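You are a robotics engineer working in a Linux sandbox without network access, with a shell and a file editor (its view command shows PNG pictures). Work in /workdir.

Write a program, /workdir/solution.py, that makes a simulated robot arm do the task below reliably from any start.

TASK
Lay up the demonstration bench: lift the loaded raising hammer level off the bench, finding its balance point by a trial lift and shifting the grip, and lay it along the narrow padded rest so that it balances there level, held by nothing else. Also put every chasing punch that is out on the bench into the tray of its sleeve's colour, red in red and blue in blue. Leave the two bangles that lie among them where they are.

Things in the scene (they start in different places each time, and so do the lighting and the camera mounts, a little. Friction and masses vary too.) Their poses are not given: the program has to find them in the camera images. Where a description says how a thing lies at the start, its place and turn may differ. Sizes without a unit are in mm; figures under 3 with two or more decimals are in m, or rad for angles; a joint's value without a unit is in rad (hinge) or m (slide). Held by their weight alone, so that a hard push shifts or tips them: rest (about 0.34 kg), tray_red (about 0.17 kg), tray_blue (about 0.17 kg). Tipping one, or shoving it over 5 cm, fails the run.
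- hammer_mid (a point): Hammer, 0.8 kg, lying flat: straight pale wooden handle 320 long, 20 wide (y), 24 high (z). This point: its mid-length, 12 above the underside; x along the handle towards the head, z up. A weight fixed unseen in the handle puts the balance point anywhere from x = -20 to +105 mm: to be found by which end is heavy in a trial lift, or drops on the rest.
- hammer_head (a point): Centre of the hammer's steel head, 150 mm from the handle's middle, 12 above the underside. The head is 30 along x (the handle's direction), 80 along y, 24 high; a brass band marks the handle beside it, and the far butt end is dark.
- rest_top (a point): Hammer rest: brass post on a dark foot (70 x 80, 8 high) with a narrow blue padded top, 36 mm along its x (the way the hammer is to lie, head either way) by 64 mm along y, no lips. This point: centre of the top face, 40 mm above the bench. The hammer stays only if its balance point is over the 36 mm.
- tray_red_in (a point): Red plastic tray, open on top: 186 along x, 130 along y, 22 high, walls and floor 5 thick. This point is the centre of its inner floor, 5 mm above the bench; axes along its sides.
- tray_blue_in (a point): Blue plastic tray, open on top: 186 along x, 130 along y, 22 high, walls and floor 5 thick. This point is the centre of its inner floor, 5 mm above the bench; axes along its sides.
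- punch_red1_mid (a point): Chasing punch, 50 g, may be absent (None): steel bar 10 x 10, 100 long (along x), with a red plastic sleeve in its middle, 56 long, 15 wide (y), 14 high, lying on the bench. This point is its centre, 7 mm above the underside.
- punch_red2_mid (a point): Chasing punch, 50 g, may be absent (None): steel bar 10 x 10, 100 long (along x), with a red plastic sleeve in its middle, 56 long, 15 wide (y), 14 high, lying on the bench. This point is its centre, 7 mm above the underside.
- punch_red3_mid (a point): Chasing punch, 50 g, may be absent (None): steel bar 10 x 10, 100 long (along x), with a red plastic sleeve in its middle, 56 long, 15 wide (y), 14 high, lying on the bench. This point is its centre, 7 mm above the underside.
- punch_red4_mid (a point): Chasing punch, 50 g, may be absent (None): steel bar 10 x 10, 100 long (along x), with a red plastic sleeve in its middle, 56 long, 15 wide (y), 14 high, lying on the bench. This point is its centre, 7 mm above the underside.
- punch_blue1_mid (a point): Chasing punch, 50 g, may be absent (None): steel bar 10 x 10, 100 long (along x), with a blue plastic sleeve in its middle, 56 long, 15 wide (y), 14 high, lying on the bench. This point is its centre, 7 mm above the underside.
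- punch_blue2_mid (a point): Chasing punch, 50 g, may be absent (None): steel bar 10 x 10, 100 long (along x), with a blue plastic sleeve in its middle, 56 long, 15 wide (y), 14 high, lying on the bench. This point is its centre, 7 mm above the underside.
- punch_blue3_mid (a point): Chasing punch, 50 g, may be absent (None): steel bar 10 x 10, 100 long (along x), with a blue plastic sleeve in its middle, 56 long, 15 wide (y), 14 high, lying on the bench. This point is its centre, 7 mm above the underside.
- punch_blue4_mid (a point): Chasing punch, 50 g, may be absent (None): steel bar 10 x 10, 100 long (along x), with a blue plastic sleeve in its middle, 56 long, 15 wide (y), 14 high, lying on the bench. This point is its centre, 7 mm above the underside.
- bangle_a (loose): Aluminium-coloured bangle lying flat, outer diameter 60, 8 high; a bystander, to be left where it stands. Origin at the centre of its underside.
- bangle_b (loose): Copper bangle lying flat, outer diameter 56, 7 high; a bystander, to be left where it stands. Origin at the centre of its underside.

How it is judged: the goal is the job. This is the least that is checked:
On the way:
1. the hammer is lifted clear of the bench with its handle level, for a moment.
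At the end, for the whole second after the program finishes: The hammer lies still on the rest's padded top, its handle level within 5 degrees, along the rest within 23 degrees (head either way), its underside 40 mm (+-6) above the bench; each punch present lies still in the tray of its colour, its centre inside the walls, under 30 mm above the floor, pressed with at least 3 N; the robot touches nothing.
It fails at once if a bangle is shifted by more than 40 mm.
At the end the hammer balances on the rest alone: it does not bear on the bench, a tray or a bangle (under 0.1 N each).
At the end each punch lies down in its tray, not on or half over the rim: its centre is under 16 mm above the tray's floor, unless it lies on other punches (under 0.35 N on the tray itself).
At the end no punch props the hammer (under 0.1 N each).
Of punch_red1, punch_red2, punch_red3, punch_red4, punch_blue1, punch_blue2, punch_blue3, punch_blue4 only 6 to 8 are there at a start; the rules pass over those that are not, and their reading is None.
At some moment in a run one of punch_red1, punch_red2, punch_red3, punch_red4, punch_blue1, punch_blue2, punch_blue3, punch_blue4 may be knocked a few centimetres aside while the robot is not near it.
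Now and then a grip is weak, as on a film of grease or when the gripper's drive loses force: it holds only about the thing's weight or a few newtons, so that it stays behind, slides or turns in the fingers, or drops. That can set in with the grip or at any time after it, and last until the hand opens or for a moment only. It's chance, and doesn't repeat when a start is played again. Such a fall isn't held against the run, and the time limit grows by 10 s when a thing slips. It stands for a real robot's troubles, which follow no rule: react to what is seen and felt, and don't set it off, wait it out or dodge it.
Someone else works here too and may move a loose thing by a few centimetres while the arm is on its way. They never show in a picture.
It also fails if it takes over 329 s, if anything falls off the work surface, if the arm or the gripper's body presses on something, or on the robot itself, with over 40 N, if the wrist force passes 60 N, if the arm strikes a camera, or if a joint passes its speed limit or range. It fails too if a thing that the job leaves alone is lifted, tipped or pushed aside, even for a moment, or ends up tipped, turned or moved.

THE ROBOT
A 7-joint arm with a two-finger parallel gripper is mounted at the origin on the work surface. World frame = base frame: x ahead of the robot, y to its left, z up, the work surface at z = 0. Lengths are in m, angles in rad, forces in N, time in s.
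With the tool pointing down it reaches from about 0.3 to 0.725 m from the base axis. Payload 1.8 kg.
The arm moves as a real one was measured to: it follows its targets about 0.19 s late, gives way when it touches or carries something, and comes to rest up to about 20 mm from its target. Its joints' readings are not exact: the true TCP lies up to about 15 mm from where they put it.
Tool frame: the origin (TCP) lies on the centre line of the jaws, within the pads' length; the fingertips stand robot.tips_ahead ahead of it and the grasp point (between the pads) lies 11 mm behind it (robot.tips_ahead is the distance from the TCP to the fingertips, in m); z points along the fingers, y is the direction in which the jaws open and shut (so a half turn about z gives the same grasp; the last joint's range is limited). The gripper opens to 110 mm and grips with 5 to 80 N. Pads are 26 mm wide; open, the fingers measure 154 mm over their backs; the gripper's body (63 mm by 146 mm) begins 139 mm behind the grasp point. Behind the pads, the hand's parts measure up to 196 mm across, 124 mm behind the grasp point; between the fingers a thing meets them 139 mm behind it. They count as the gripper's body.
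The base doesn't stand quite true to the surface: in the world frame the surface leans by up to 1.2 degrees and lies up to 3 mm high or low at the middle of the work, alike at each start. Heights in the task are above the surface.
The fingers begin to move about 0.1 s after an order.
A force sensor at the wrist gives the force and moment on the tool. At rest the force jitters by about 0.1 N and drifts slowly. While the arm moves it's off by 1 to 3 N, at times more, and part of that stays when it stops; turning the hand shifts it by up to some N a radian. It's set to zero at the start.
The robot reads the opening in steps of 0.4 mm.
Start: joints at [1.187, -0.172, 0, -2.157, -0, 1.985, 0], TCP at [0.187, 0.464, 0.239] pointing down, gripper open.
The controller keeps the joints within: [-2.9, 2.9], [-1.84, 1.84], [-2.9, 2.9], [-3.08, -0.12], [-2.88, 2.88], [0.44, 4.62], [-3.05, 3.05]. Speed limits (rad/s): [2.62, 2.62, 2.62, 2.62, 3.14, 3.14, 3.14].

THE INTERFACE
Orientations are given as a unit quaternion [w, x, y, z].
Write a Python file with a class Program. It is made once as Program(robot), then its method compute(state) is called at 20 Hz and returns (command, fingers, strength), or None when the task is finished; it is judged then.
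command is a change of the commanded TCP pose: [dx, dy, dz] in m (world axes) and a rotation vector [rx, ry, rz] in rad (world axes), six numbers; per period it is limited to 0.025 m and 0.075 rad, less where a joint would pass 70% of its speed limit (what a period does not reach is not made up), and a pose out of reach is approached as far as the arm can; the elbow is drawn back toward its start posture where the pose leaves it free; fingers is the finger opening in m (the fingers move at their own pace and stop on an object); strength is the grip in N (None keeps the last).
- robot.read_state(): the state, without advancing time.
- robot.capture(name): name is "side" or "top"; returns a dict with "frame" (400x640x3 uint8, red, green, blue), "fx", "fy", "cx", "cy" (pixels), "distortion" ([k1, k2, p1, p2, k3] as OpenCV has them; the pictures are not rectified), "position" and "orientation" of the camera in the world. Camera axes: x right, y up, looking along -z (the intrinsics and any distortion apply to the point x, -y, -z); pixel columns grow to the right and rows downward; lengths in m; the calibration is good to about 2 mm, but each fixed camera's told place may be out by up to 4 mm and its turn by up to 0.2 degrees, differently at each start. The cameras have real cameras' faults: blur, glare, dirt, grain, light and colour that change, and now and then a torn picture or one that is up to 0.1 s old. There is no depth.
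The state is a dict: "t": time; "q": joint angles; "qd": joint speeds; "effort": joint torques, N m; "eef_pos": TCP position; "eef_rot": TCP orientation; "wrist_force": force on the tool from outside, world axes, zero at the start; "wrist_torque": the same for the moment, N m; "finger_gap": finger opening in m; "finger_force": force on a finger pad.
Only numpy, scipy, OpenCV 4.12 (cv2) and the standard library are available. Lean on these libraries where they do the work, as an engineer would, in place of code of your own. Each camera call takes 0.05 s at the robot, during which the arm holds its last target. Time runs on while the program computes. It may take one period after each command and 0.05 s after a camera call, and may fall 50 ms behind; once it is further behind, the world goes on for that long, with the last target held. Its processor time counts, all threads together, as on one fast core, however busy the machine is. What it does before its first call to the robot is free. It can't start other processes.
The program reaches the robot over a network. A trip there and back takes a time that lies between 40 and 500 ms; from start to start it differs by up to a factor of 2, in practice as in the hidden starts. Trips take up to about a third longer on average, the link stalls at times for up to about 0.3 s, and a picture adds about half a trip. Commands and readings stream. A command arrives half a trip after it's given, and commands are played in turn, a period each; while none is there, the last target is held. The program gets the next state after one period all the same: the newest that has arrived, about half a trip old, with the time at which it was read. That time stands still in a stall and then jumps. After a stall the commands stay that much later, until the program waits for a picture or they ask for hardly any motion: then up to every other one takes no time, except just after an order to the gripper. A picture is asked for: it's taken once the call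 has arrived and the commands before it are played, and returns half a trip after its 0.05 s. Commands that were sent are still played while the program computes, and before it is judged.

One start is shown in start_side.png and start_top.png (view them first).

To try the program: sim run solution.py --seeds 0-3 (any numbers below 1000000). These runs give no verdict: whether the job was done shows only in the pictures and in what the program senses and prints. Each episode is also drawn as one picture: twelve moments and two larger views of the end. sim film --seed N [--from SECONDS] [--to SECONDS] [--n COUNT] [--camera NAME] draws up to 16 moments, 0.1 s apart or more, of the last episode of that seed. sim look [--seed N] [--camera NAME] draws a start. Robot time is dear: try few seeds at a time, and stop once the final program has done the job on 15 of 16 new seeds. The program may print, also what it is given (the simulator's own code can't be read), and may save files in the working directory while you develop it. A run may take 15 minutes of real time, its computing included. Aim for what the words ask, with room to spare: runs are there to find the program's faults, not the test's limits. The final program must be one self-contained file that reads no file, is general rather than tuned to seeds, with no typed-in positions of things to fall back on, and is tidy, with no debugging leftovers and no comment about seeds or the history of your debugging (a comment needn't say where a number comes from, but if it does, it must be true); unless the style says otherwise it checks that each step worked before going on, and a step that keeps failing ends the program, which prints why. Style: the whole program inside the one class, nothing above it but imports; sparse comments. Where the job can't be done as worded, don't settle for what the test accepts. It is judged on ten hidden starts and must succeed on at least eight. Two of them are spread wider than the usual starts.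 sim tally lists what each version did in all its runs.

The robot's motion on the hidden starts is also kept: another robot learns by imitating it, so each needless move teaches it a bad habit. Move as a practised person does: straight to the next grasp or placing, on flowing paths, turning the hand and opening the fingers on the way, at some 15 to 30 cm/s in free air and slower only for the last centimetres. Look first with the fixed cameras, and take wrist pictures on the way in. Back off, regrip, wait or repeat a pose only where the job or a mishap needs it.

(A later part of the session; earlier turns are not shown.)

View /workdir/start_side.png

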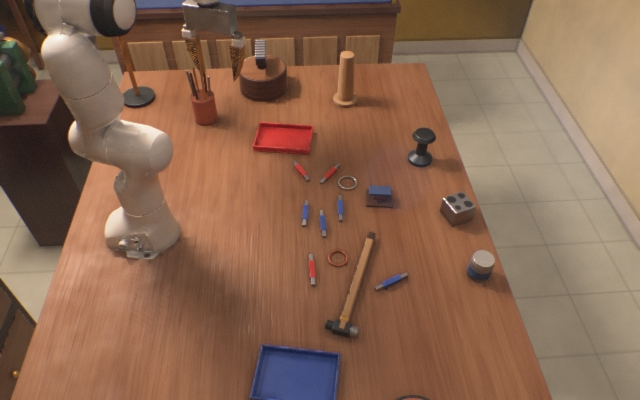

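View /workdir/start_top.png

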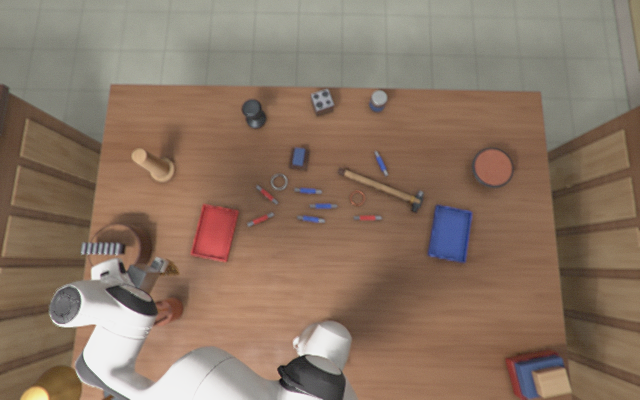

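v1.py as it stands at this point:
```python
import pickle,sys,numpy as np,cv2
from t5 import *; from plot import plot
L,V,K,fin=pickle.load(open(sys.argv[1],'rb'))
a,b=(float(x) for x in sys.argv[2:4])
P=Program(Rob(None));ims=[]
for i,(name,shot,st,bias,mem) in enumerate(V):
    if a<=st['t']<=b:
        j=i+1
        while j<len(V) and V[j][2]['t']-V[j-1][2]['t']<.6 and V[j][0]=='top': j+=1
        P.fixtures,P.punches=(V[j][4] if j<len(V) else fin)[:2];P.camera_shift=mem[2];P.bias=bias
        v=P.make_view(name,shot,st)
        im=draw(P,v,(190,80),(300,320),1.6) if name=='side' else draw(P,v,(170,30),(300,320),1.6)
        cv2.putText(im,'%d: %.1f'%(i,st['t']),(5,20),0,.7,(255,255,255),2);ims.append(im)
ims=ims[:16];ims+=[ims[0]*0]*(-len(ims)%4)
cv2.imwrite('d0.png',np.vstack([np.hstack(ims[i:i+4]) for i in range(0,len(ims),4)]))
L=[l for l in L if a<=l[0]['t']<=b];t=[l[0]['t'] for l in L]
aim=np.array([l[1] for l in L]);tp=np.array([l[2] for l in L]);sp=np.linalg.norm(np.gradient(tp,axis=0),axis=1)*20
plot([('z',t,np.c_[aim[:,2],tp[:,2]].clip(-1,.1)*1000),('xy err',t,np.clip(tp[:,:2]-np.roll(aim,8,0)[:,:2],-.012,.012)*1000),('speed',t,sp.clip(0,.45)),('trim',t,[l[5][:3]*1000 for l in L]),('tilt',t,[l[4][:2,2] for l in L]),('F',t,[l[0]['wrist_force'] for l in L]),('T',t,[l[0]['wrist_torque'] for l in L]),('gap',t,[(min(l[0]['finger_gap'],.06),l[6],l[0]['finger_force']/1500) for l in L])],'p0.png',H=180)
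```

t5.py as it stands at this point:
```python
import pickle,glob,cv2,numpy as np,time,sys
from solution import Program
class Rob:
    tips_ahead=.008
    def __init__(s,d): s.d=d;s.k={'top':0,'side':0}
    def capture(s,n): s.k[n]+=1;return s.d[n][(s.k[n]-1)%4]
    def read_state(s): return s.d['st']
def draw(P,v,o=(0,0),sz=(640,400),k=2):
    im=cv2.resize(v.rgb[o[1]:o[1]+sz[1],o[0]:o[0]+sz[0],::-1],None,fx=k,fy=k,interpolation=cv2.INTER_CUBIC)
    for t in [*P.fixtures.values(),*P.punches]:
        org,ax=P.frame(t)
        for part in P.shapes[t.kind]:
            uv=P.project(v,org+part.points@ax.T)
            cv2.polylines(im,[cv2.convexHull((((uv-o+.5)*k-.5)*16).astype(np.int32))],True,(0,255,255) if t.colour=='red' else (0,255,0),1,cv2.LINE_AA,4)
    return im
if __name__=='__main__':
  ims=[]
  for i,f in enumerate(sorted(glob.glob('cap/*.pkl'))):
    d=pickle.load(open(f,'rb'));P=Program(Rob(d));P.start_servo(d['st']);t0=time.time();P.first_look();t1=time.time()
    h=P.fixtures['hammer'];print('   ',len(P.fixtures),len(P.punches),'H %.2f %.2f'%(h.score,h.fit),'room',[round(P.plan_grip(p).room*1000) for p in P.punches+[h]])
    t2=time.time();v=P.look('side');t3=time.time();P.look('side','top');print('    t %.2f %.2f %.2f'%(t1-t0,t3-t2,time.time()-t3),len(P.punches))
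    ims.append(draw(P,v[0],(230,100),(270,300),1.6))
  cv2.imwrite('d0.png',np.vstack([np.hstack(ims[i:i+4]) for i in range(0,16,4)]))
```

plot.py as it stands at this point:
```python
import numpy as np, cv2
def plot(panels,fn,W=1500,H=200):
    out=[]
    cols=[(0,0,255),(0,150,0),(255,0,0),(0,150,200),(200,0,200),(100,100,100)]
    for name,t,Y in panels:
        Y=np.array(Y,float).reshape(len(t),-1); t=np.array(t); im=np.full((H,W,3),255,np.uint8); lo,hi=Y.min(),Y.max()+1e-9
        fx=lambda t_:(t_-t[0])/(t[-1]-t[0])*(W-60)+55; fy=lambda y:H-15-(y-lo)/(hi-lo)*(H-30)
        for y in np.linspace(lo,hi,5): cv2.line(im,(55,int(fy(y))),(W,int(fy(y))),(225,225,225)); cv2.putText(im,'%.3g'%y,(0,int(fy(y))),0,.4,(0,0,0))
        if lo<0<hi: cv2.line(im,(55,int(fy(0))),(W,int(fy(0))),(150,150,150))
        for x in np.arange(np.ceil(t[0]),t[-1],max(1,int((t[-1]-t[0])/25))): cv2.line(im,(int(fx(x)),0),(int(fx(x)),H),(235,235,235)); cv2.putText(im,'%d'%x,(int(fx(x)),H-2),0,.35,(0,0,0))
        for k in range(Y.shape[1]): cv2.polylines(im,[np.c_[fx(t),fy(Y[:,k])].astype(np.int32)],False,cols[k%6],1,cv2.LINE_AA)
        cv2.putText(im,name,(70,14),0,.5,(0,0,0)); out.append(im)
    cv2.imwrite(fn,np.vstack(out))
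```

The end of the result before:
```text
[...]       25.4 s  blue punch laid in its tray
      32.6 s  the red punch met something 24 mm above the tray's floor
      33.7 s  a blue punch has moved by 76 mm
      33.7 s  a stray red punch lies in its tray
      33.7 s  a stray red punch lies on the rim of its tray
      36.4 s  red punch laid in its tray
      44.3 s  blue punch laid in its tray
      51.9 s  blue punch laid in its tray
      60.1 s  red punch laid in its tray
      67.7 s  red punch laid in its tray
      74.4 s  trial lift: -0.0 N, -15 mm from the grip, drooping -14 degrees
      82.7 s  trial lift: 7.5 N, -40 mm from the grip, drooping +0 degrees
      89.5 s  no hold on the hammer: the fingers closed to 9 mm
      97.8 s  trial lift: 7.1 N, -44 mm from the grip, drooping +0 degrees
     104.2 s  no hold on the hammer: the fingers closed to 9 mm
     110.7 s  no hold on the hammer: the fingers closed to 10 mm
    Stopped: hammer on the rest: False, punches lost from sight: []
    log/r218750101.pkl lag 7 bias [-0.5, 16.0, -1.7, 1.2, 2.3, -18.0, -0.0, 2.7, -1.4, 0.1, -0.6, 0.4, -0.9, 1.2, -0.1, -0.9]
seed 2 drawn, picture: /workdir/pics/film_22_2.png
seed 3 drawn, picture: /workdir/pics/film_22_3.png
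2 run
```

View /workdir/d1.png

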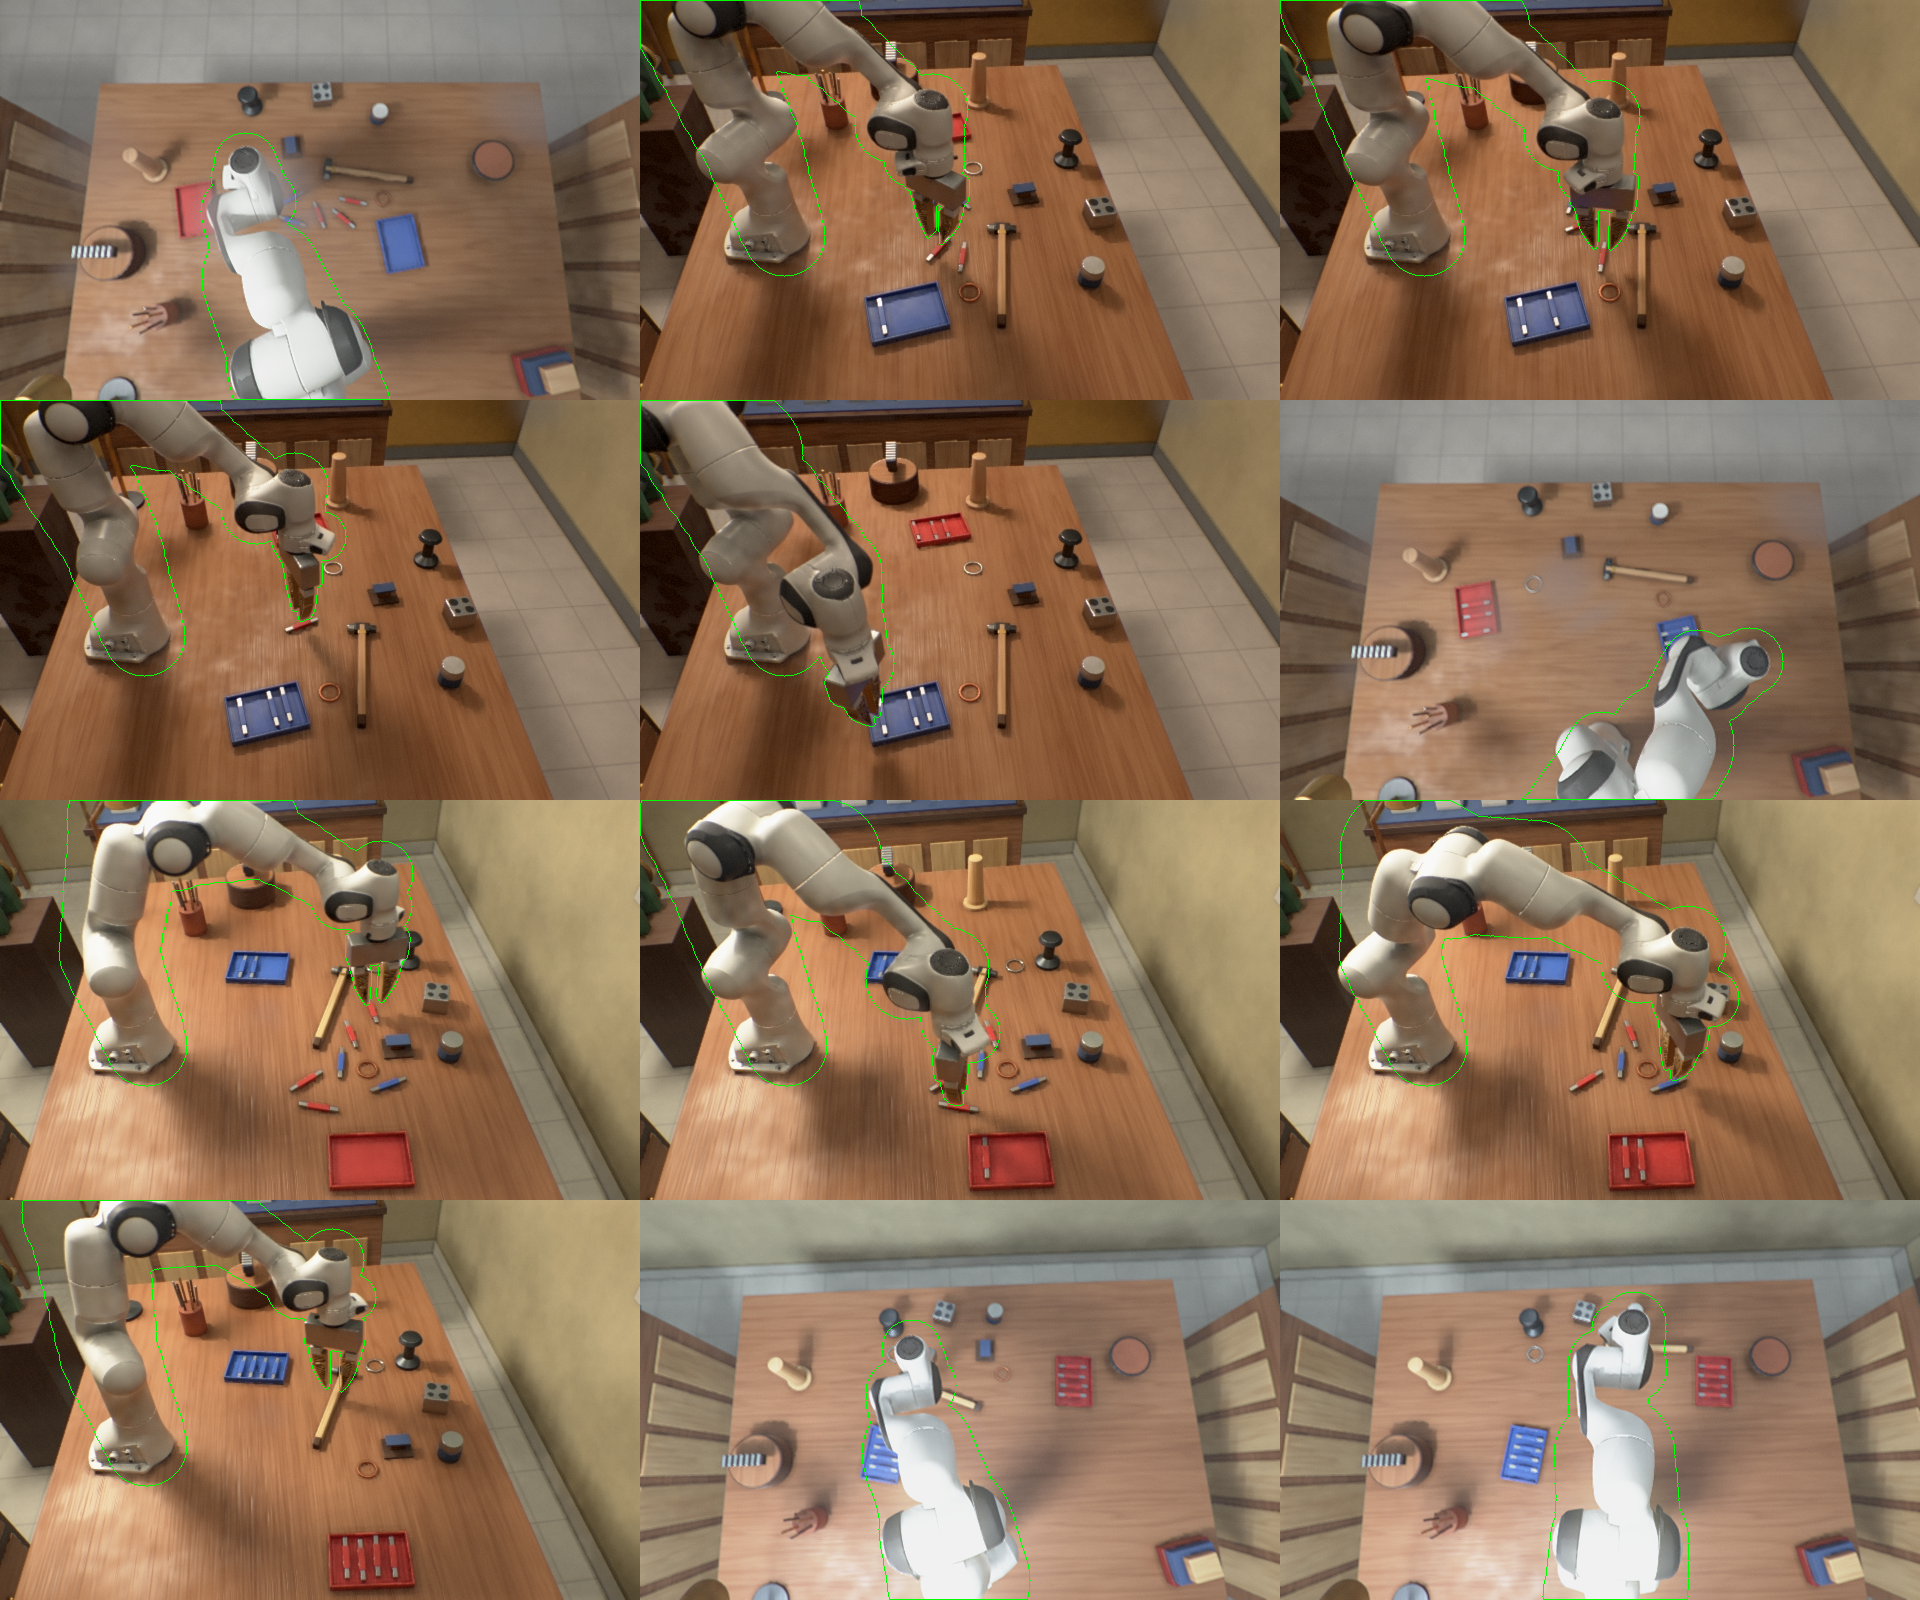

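```bash
cd /workdir; python3 v1.py log/r218750101.pkl 0 70; cp d0.png d1.png; cp p0.png p1.png; python3 v1.py log/r218750101.pkl 69 106
```

View /workdir/d1.png

View /workdir/d0.png

View /workdir/p0.png

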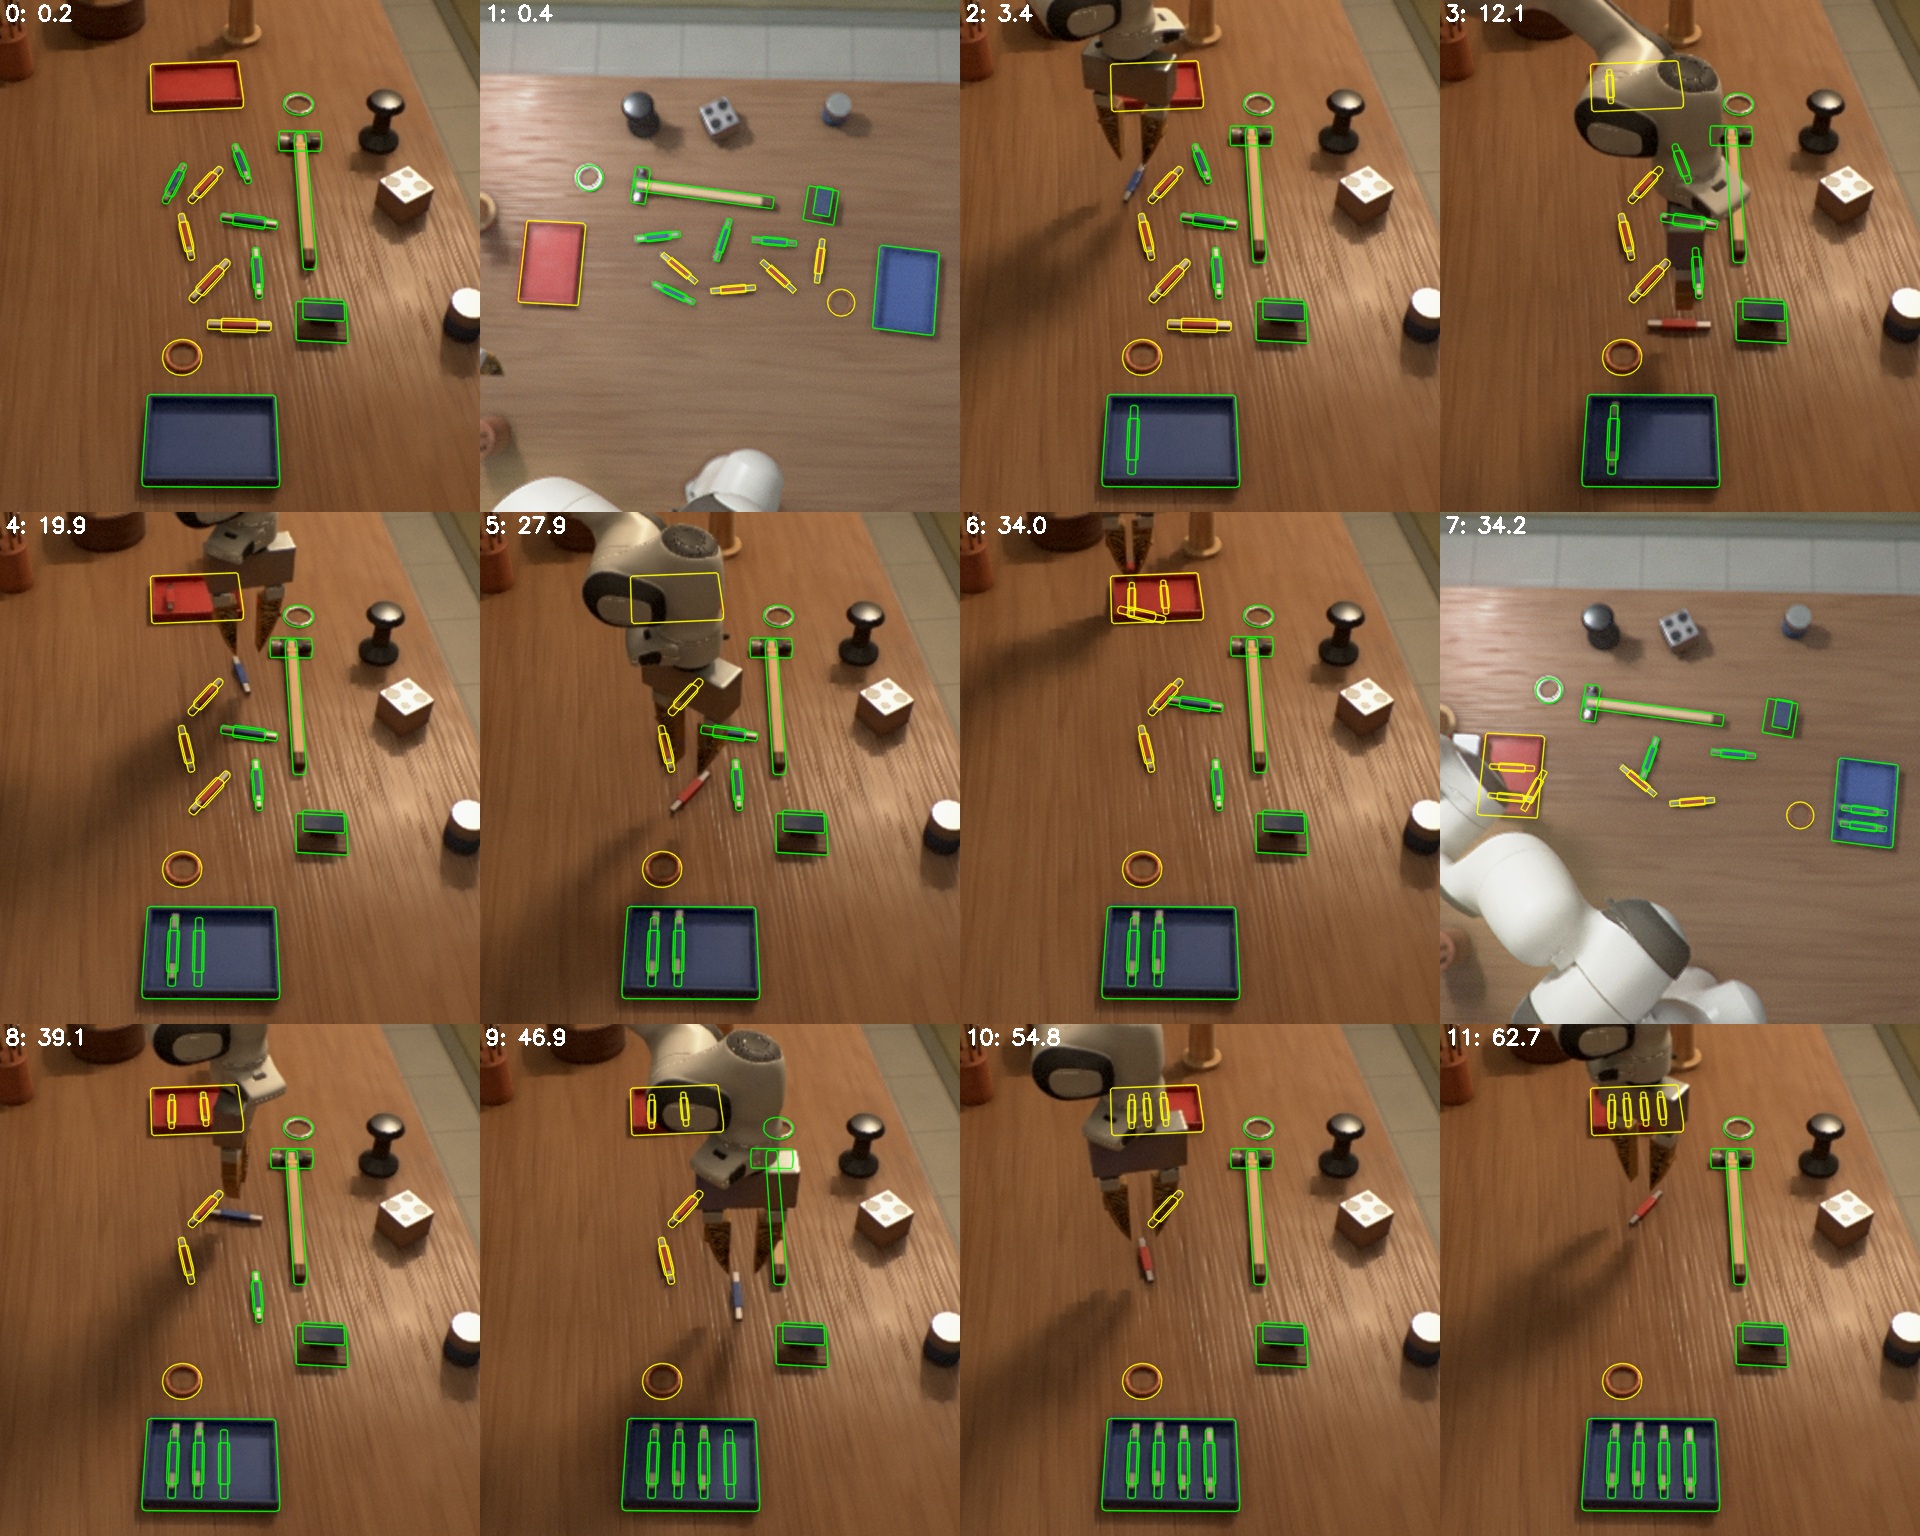

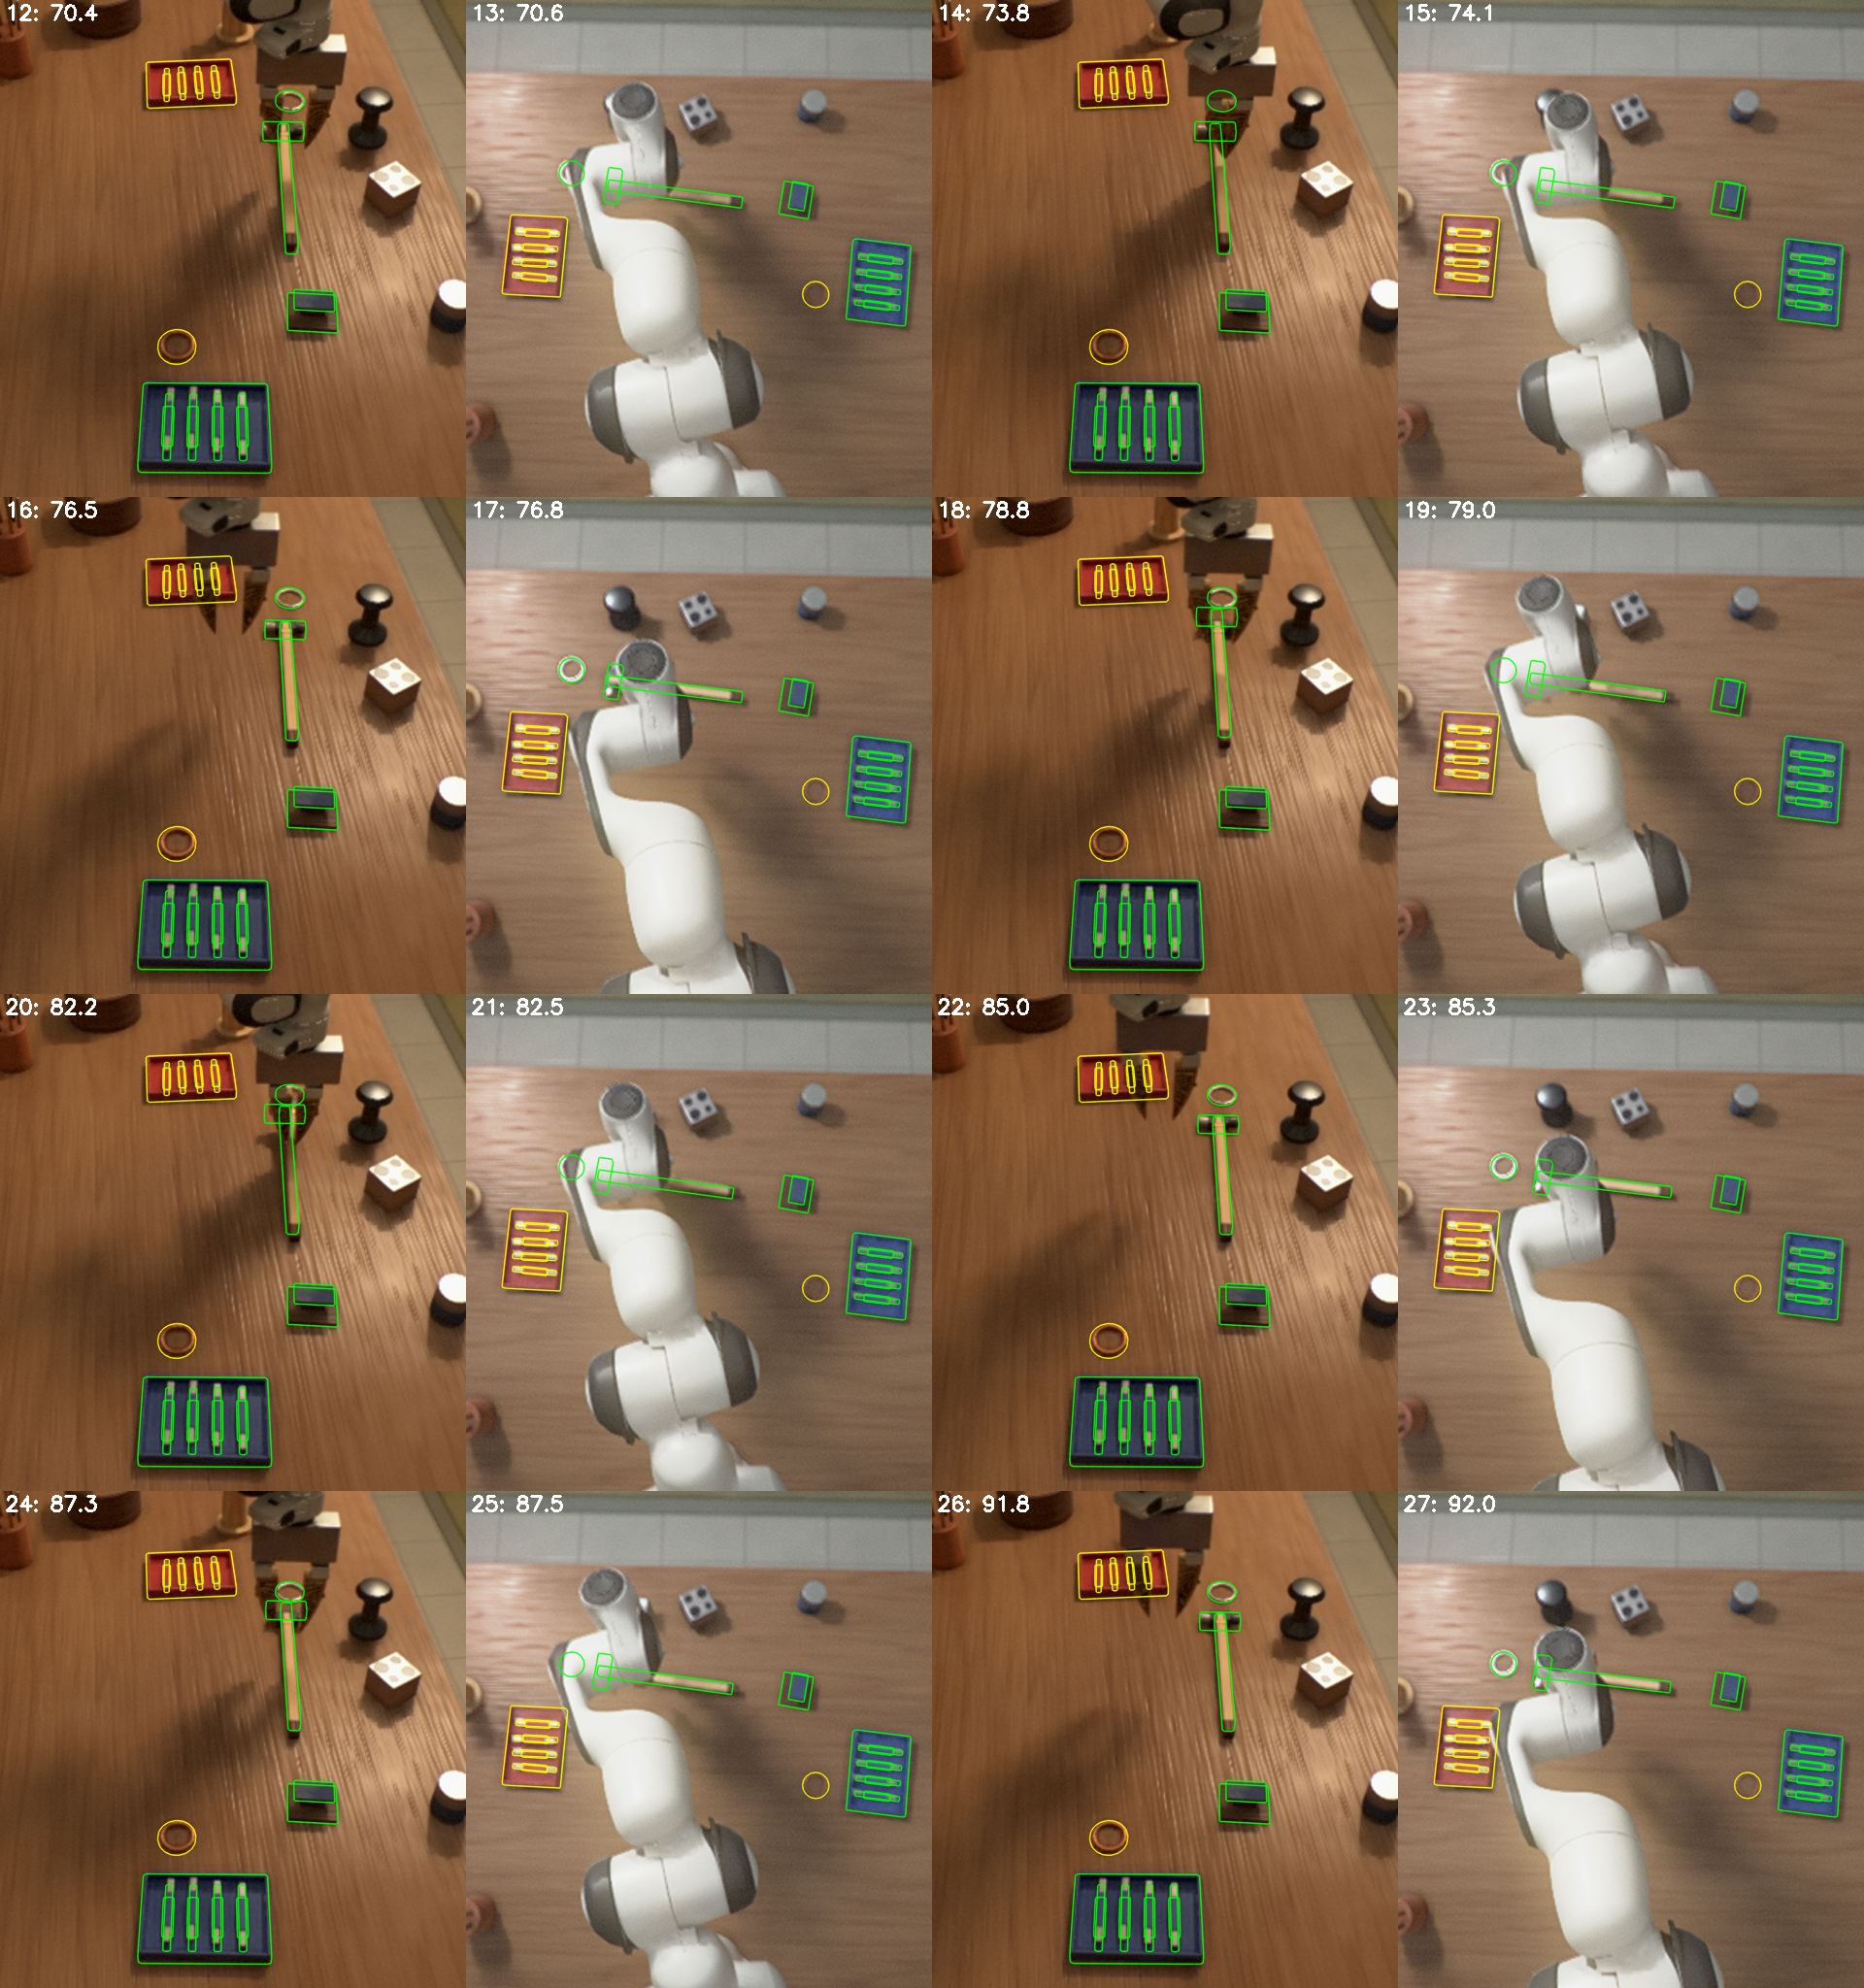

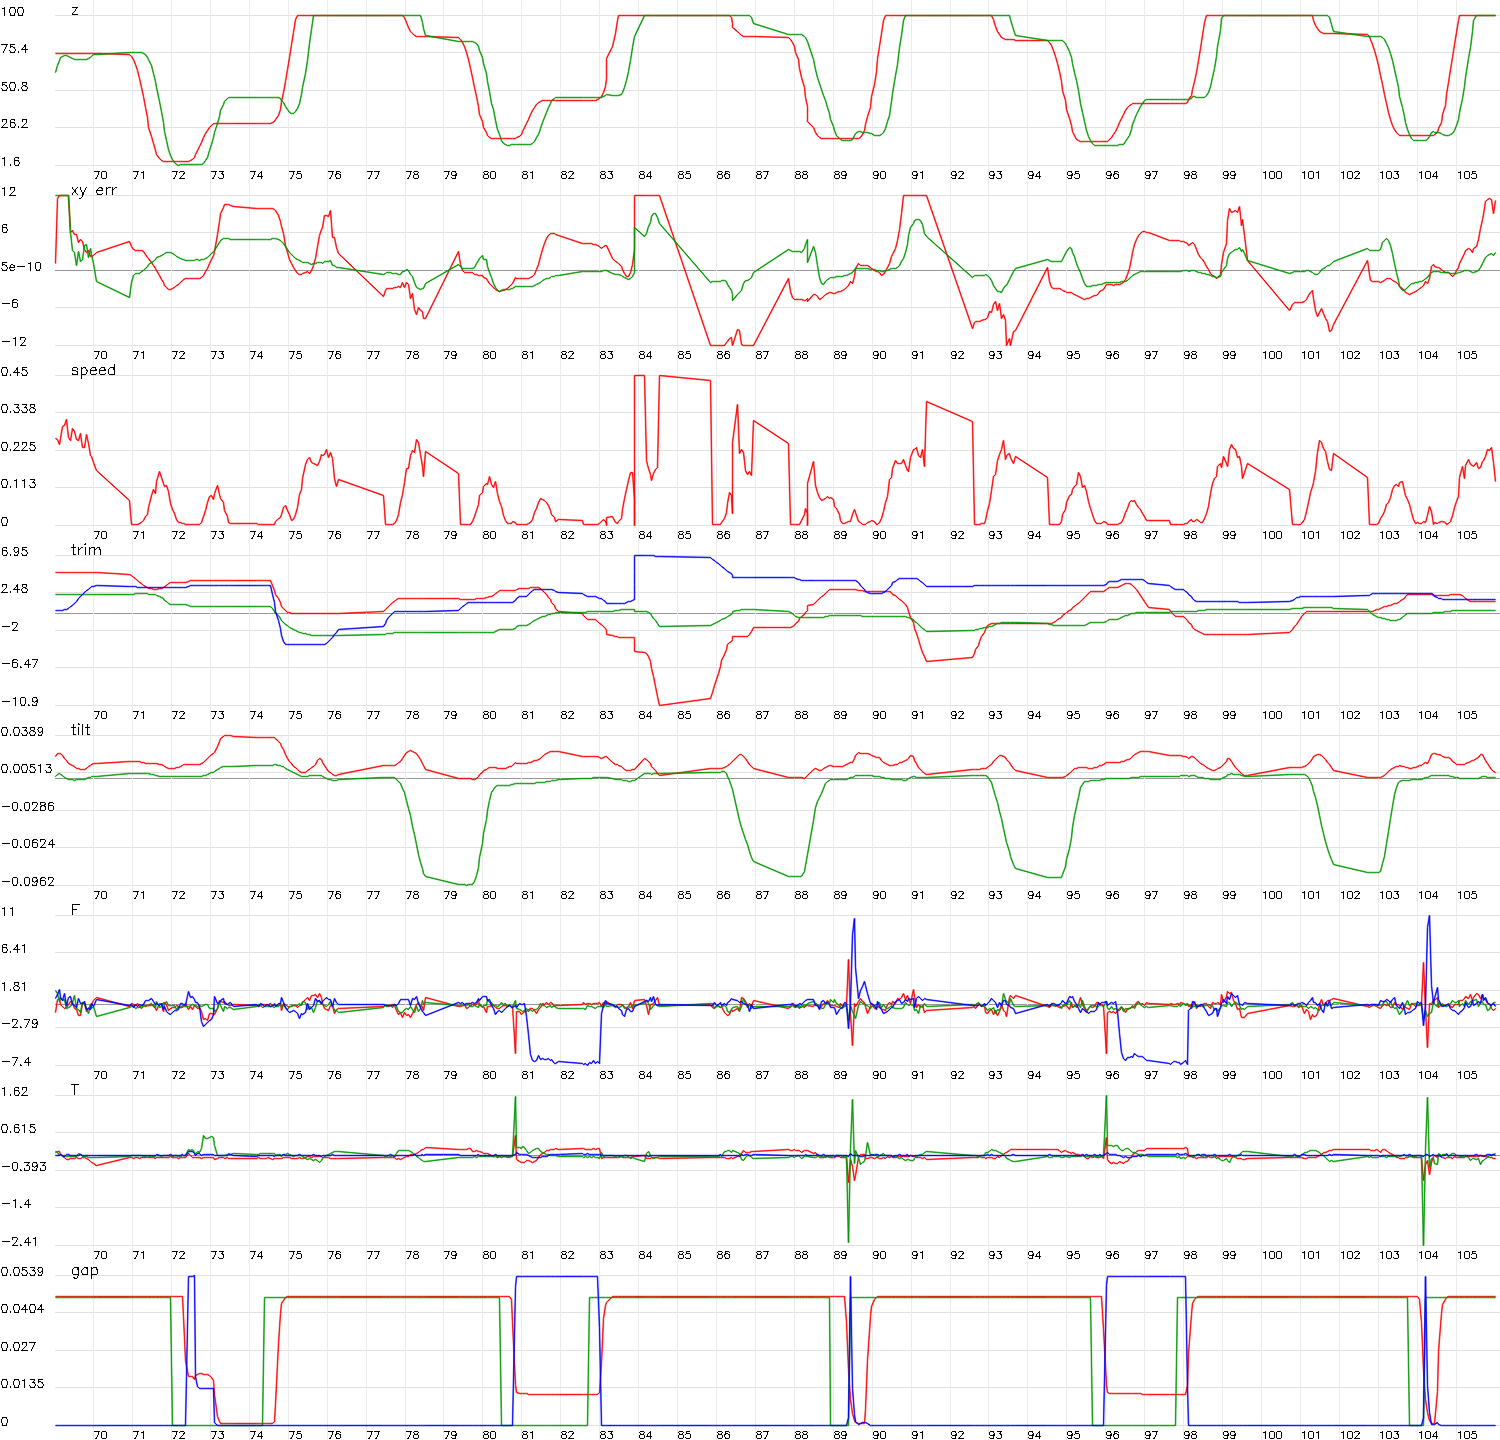

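```bash
cd /workdir; cat > id1.py <<'E'
import pickle,sys,numpy as np
from t5 import *; from plot import plot
from scipy.spatial.transform import Rotation as R
from scipy.optimize import least_squares
np.set_printoptions(precision=3,suppress=True,linewidth=170)
P=Program(Rob(None))
L,V,K,fin=pickle.load(open(sys.argv[1],'rb'))
t=np.array([l[0]['t'] for l in L]);q=np.array([l[0]['q'] for l in L]);qd=np.array([l[0]['qd'] for l in L]);ef=np.array([l[0]['effort'] for l in L])
n=len(L)
# gravity regressor
G=[];JF=[];JT=[]
for x in q:
    F=P.links(x);g=[]
    for k in range(1,7):
        for c in range(4):
            if c==3: col=P.jacobian(x,F[k,:3,3])[2]
            else: col=np.cross(F[:,:3,2],F[k,:3,c])[:,2]
            g.append(col*(np.arange(7)<=k))
    G.append(np.array(g).T);JF.append(P.jacobian(x,F[-1,:3,3]));JT.append(P.jacobian(x,F[-1,:3,3]+P.TOOL*F[-1,:3,2]))
G,JF,JT=map(np.array,(G,JF,JT));JI=np.linalg.pinv(JT);N=np.linalg.svd(JT)[2][:,-1]
act=R.from_quat([l[0]['eef_rot'] for l in L],scalar_first=True);pos=np.array([l[0]['eef_pos'] for l in L])
sp=np.array([l[7][0] for l in L]);sr=R.concatenate([l[7][1] for l in L])
Fz=np.array([l[0]['wrist_force'][2] for l in L])
ok=np.array([i>15 and np.all(np.abs(np.diff(t[i-12:i+3])-.05)<.03) for i in range(n)])&(abs(qd).max(1)<.12)
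print(ok.sum())
for d in(3,4,5,6):
    i0=np.maximum(np.arange(n)-d,0)
    e=np.c_[sp[i0]-pos,(sr[i0]*act.inv()).as_rotvec()]
    dq=np.einsum('nij,nj->ni',JI,e)
    def res(x,full=False):
        Km=P.JOINT_STIFFNESS*x[2]+np.einsum('nij,i,nik->njk',JF,np.r_[[x[0]]*3,[x[1]]*3],JF)
        D=np.diag([4,6,5,5,3,2,1.])+np.einsum('nij,i,nik->njk',JF,[37,37,37,2,2,2.],JF)
        r=ef-np.einsum('njk,nk->nj',Km,dq-x[3]*qd)+x[4]*np.einsum('njk,nk->nj',D,qd)
        Kn=np.einsum('njk,nk->nj',Km,N);Kn/=np.linalg.norm(Kn,axis=1)[:,None];Pn=np.eye(7)-Kn[:,:,None]*Kn[:,None]
        A=np.concatenate([G,np.einsum('njk,nkl->njl',Km,JI)],2)
        A2=(Pn@A)[ok].reshape(-1,A.shape[2]);b=np.einsum('njk,nk->nj',Pn,r)[ok].ravel()
        w=np.linalg.lstsq(A2,b,rcond=1e-8)[0]
        if full: return w,np.einsum('nij,nj->ni',JT,np.linalg.solve(Km,(r-G@w[:24])[...,None])[...,0]),ef-G@w[:24]
        return b-A2@w
    s=least_squares(res,[400,15,1,0,1],x_scale='jac',loss='soft_l1',f_scale=.1);w,dr,fr=res(s.x,True);print(d,s.x,np.median(abs(s.fun)),w[24:]*1000)
    if d==5:
        plot([('drift',t[ok],dr[ok,:3]*1000),('driftrot',t[ok],dr[ok,3:]*1000),('pos',t[ok],pos[ok])]+[(f'j{j+1}',t[ok],np.c_[fr[:,j].clip(-2.5,2.5),np.clip(qd[:,j]*20,-.5,.5)][ok]) for j in range(7)],'p0.png',H=170)
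        for j in range(7): m=ok&(abs(qd[:,j])>.01)&(abs(Fz)<1.5);a,b=np.median(fr[m&(qd[:,j]>0),j]),np.median(fr[m&(qd[:,j]<0),j]);print(j,(a-b)/2,(a+b)/2)
E
python3 id1.py log/r218717632.pkl
```

View /workdir/p0.png

```text
465
3 [269.838  24.447   0.583   0.068   0.407] 0.19161266423868284 [ 2.063  3.819 -8.957  7.586 -1.906 -4.148]
4 [336.486  21.504   0.694   0.025   0.734] 0.16557470178092323 [ 1.584  4.002 -4.635  8.149  1.719 -4.873]
5 [383.773  15.609   0.791  -0.007   0.891] 0.14404111207806397 [ 1.162  4.203 -1.558  8.905  4.058 -6.141]
0 0.970422796866975 0.2318269524132075
1 1.3524964051309087 -1.1012049584180144
2 0.6962172895181087 -0.23954133435260858
3 1.0268674503595019 0.9467792929422334
4 0.7661619228479905 0.5338018616124612
5 0.5679082866856314 0.32725167605454863
6 0.37504949572544855 -0.0009846136432886121
6 [393.557  10.234   0.84   -0.093   1.397] 0.17080459525480093 [ 0.741  4.27   0.481  9.246  5.511 -7.38 ]
```

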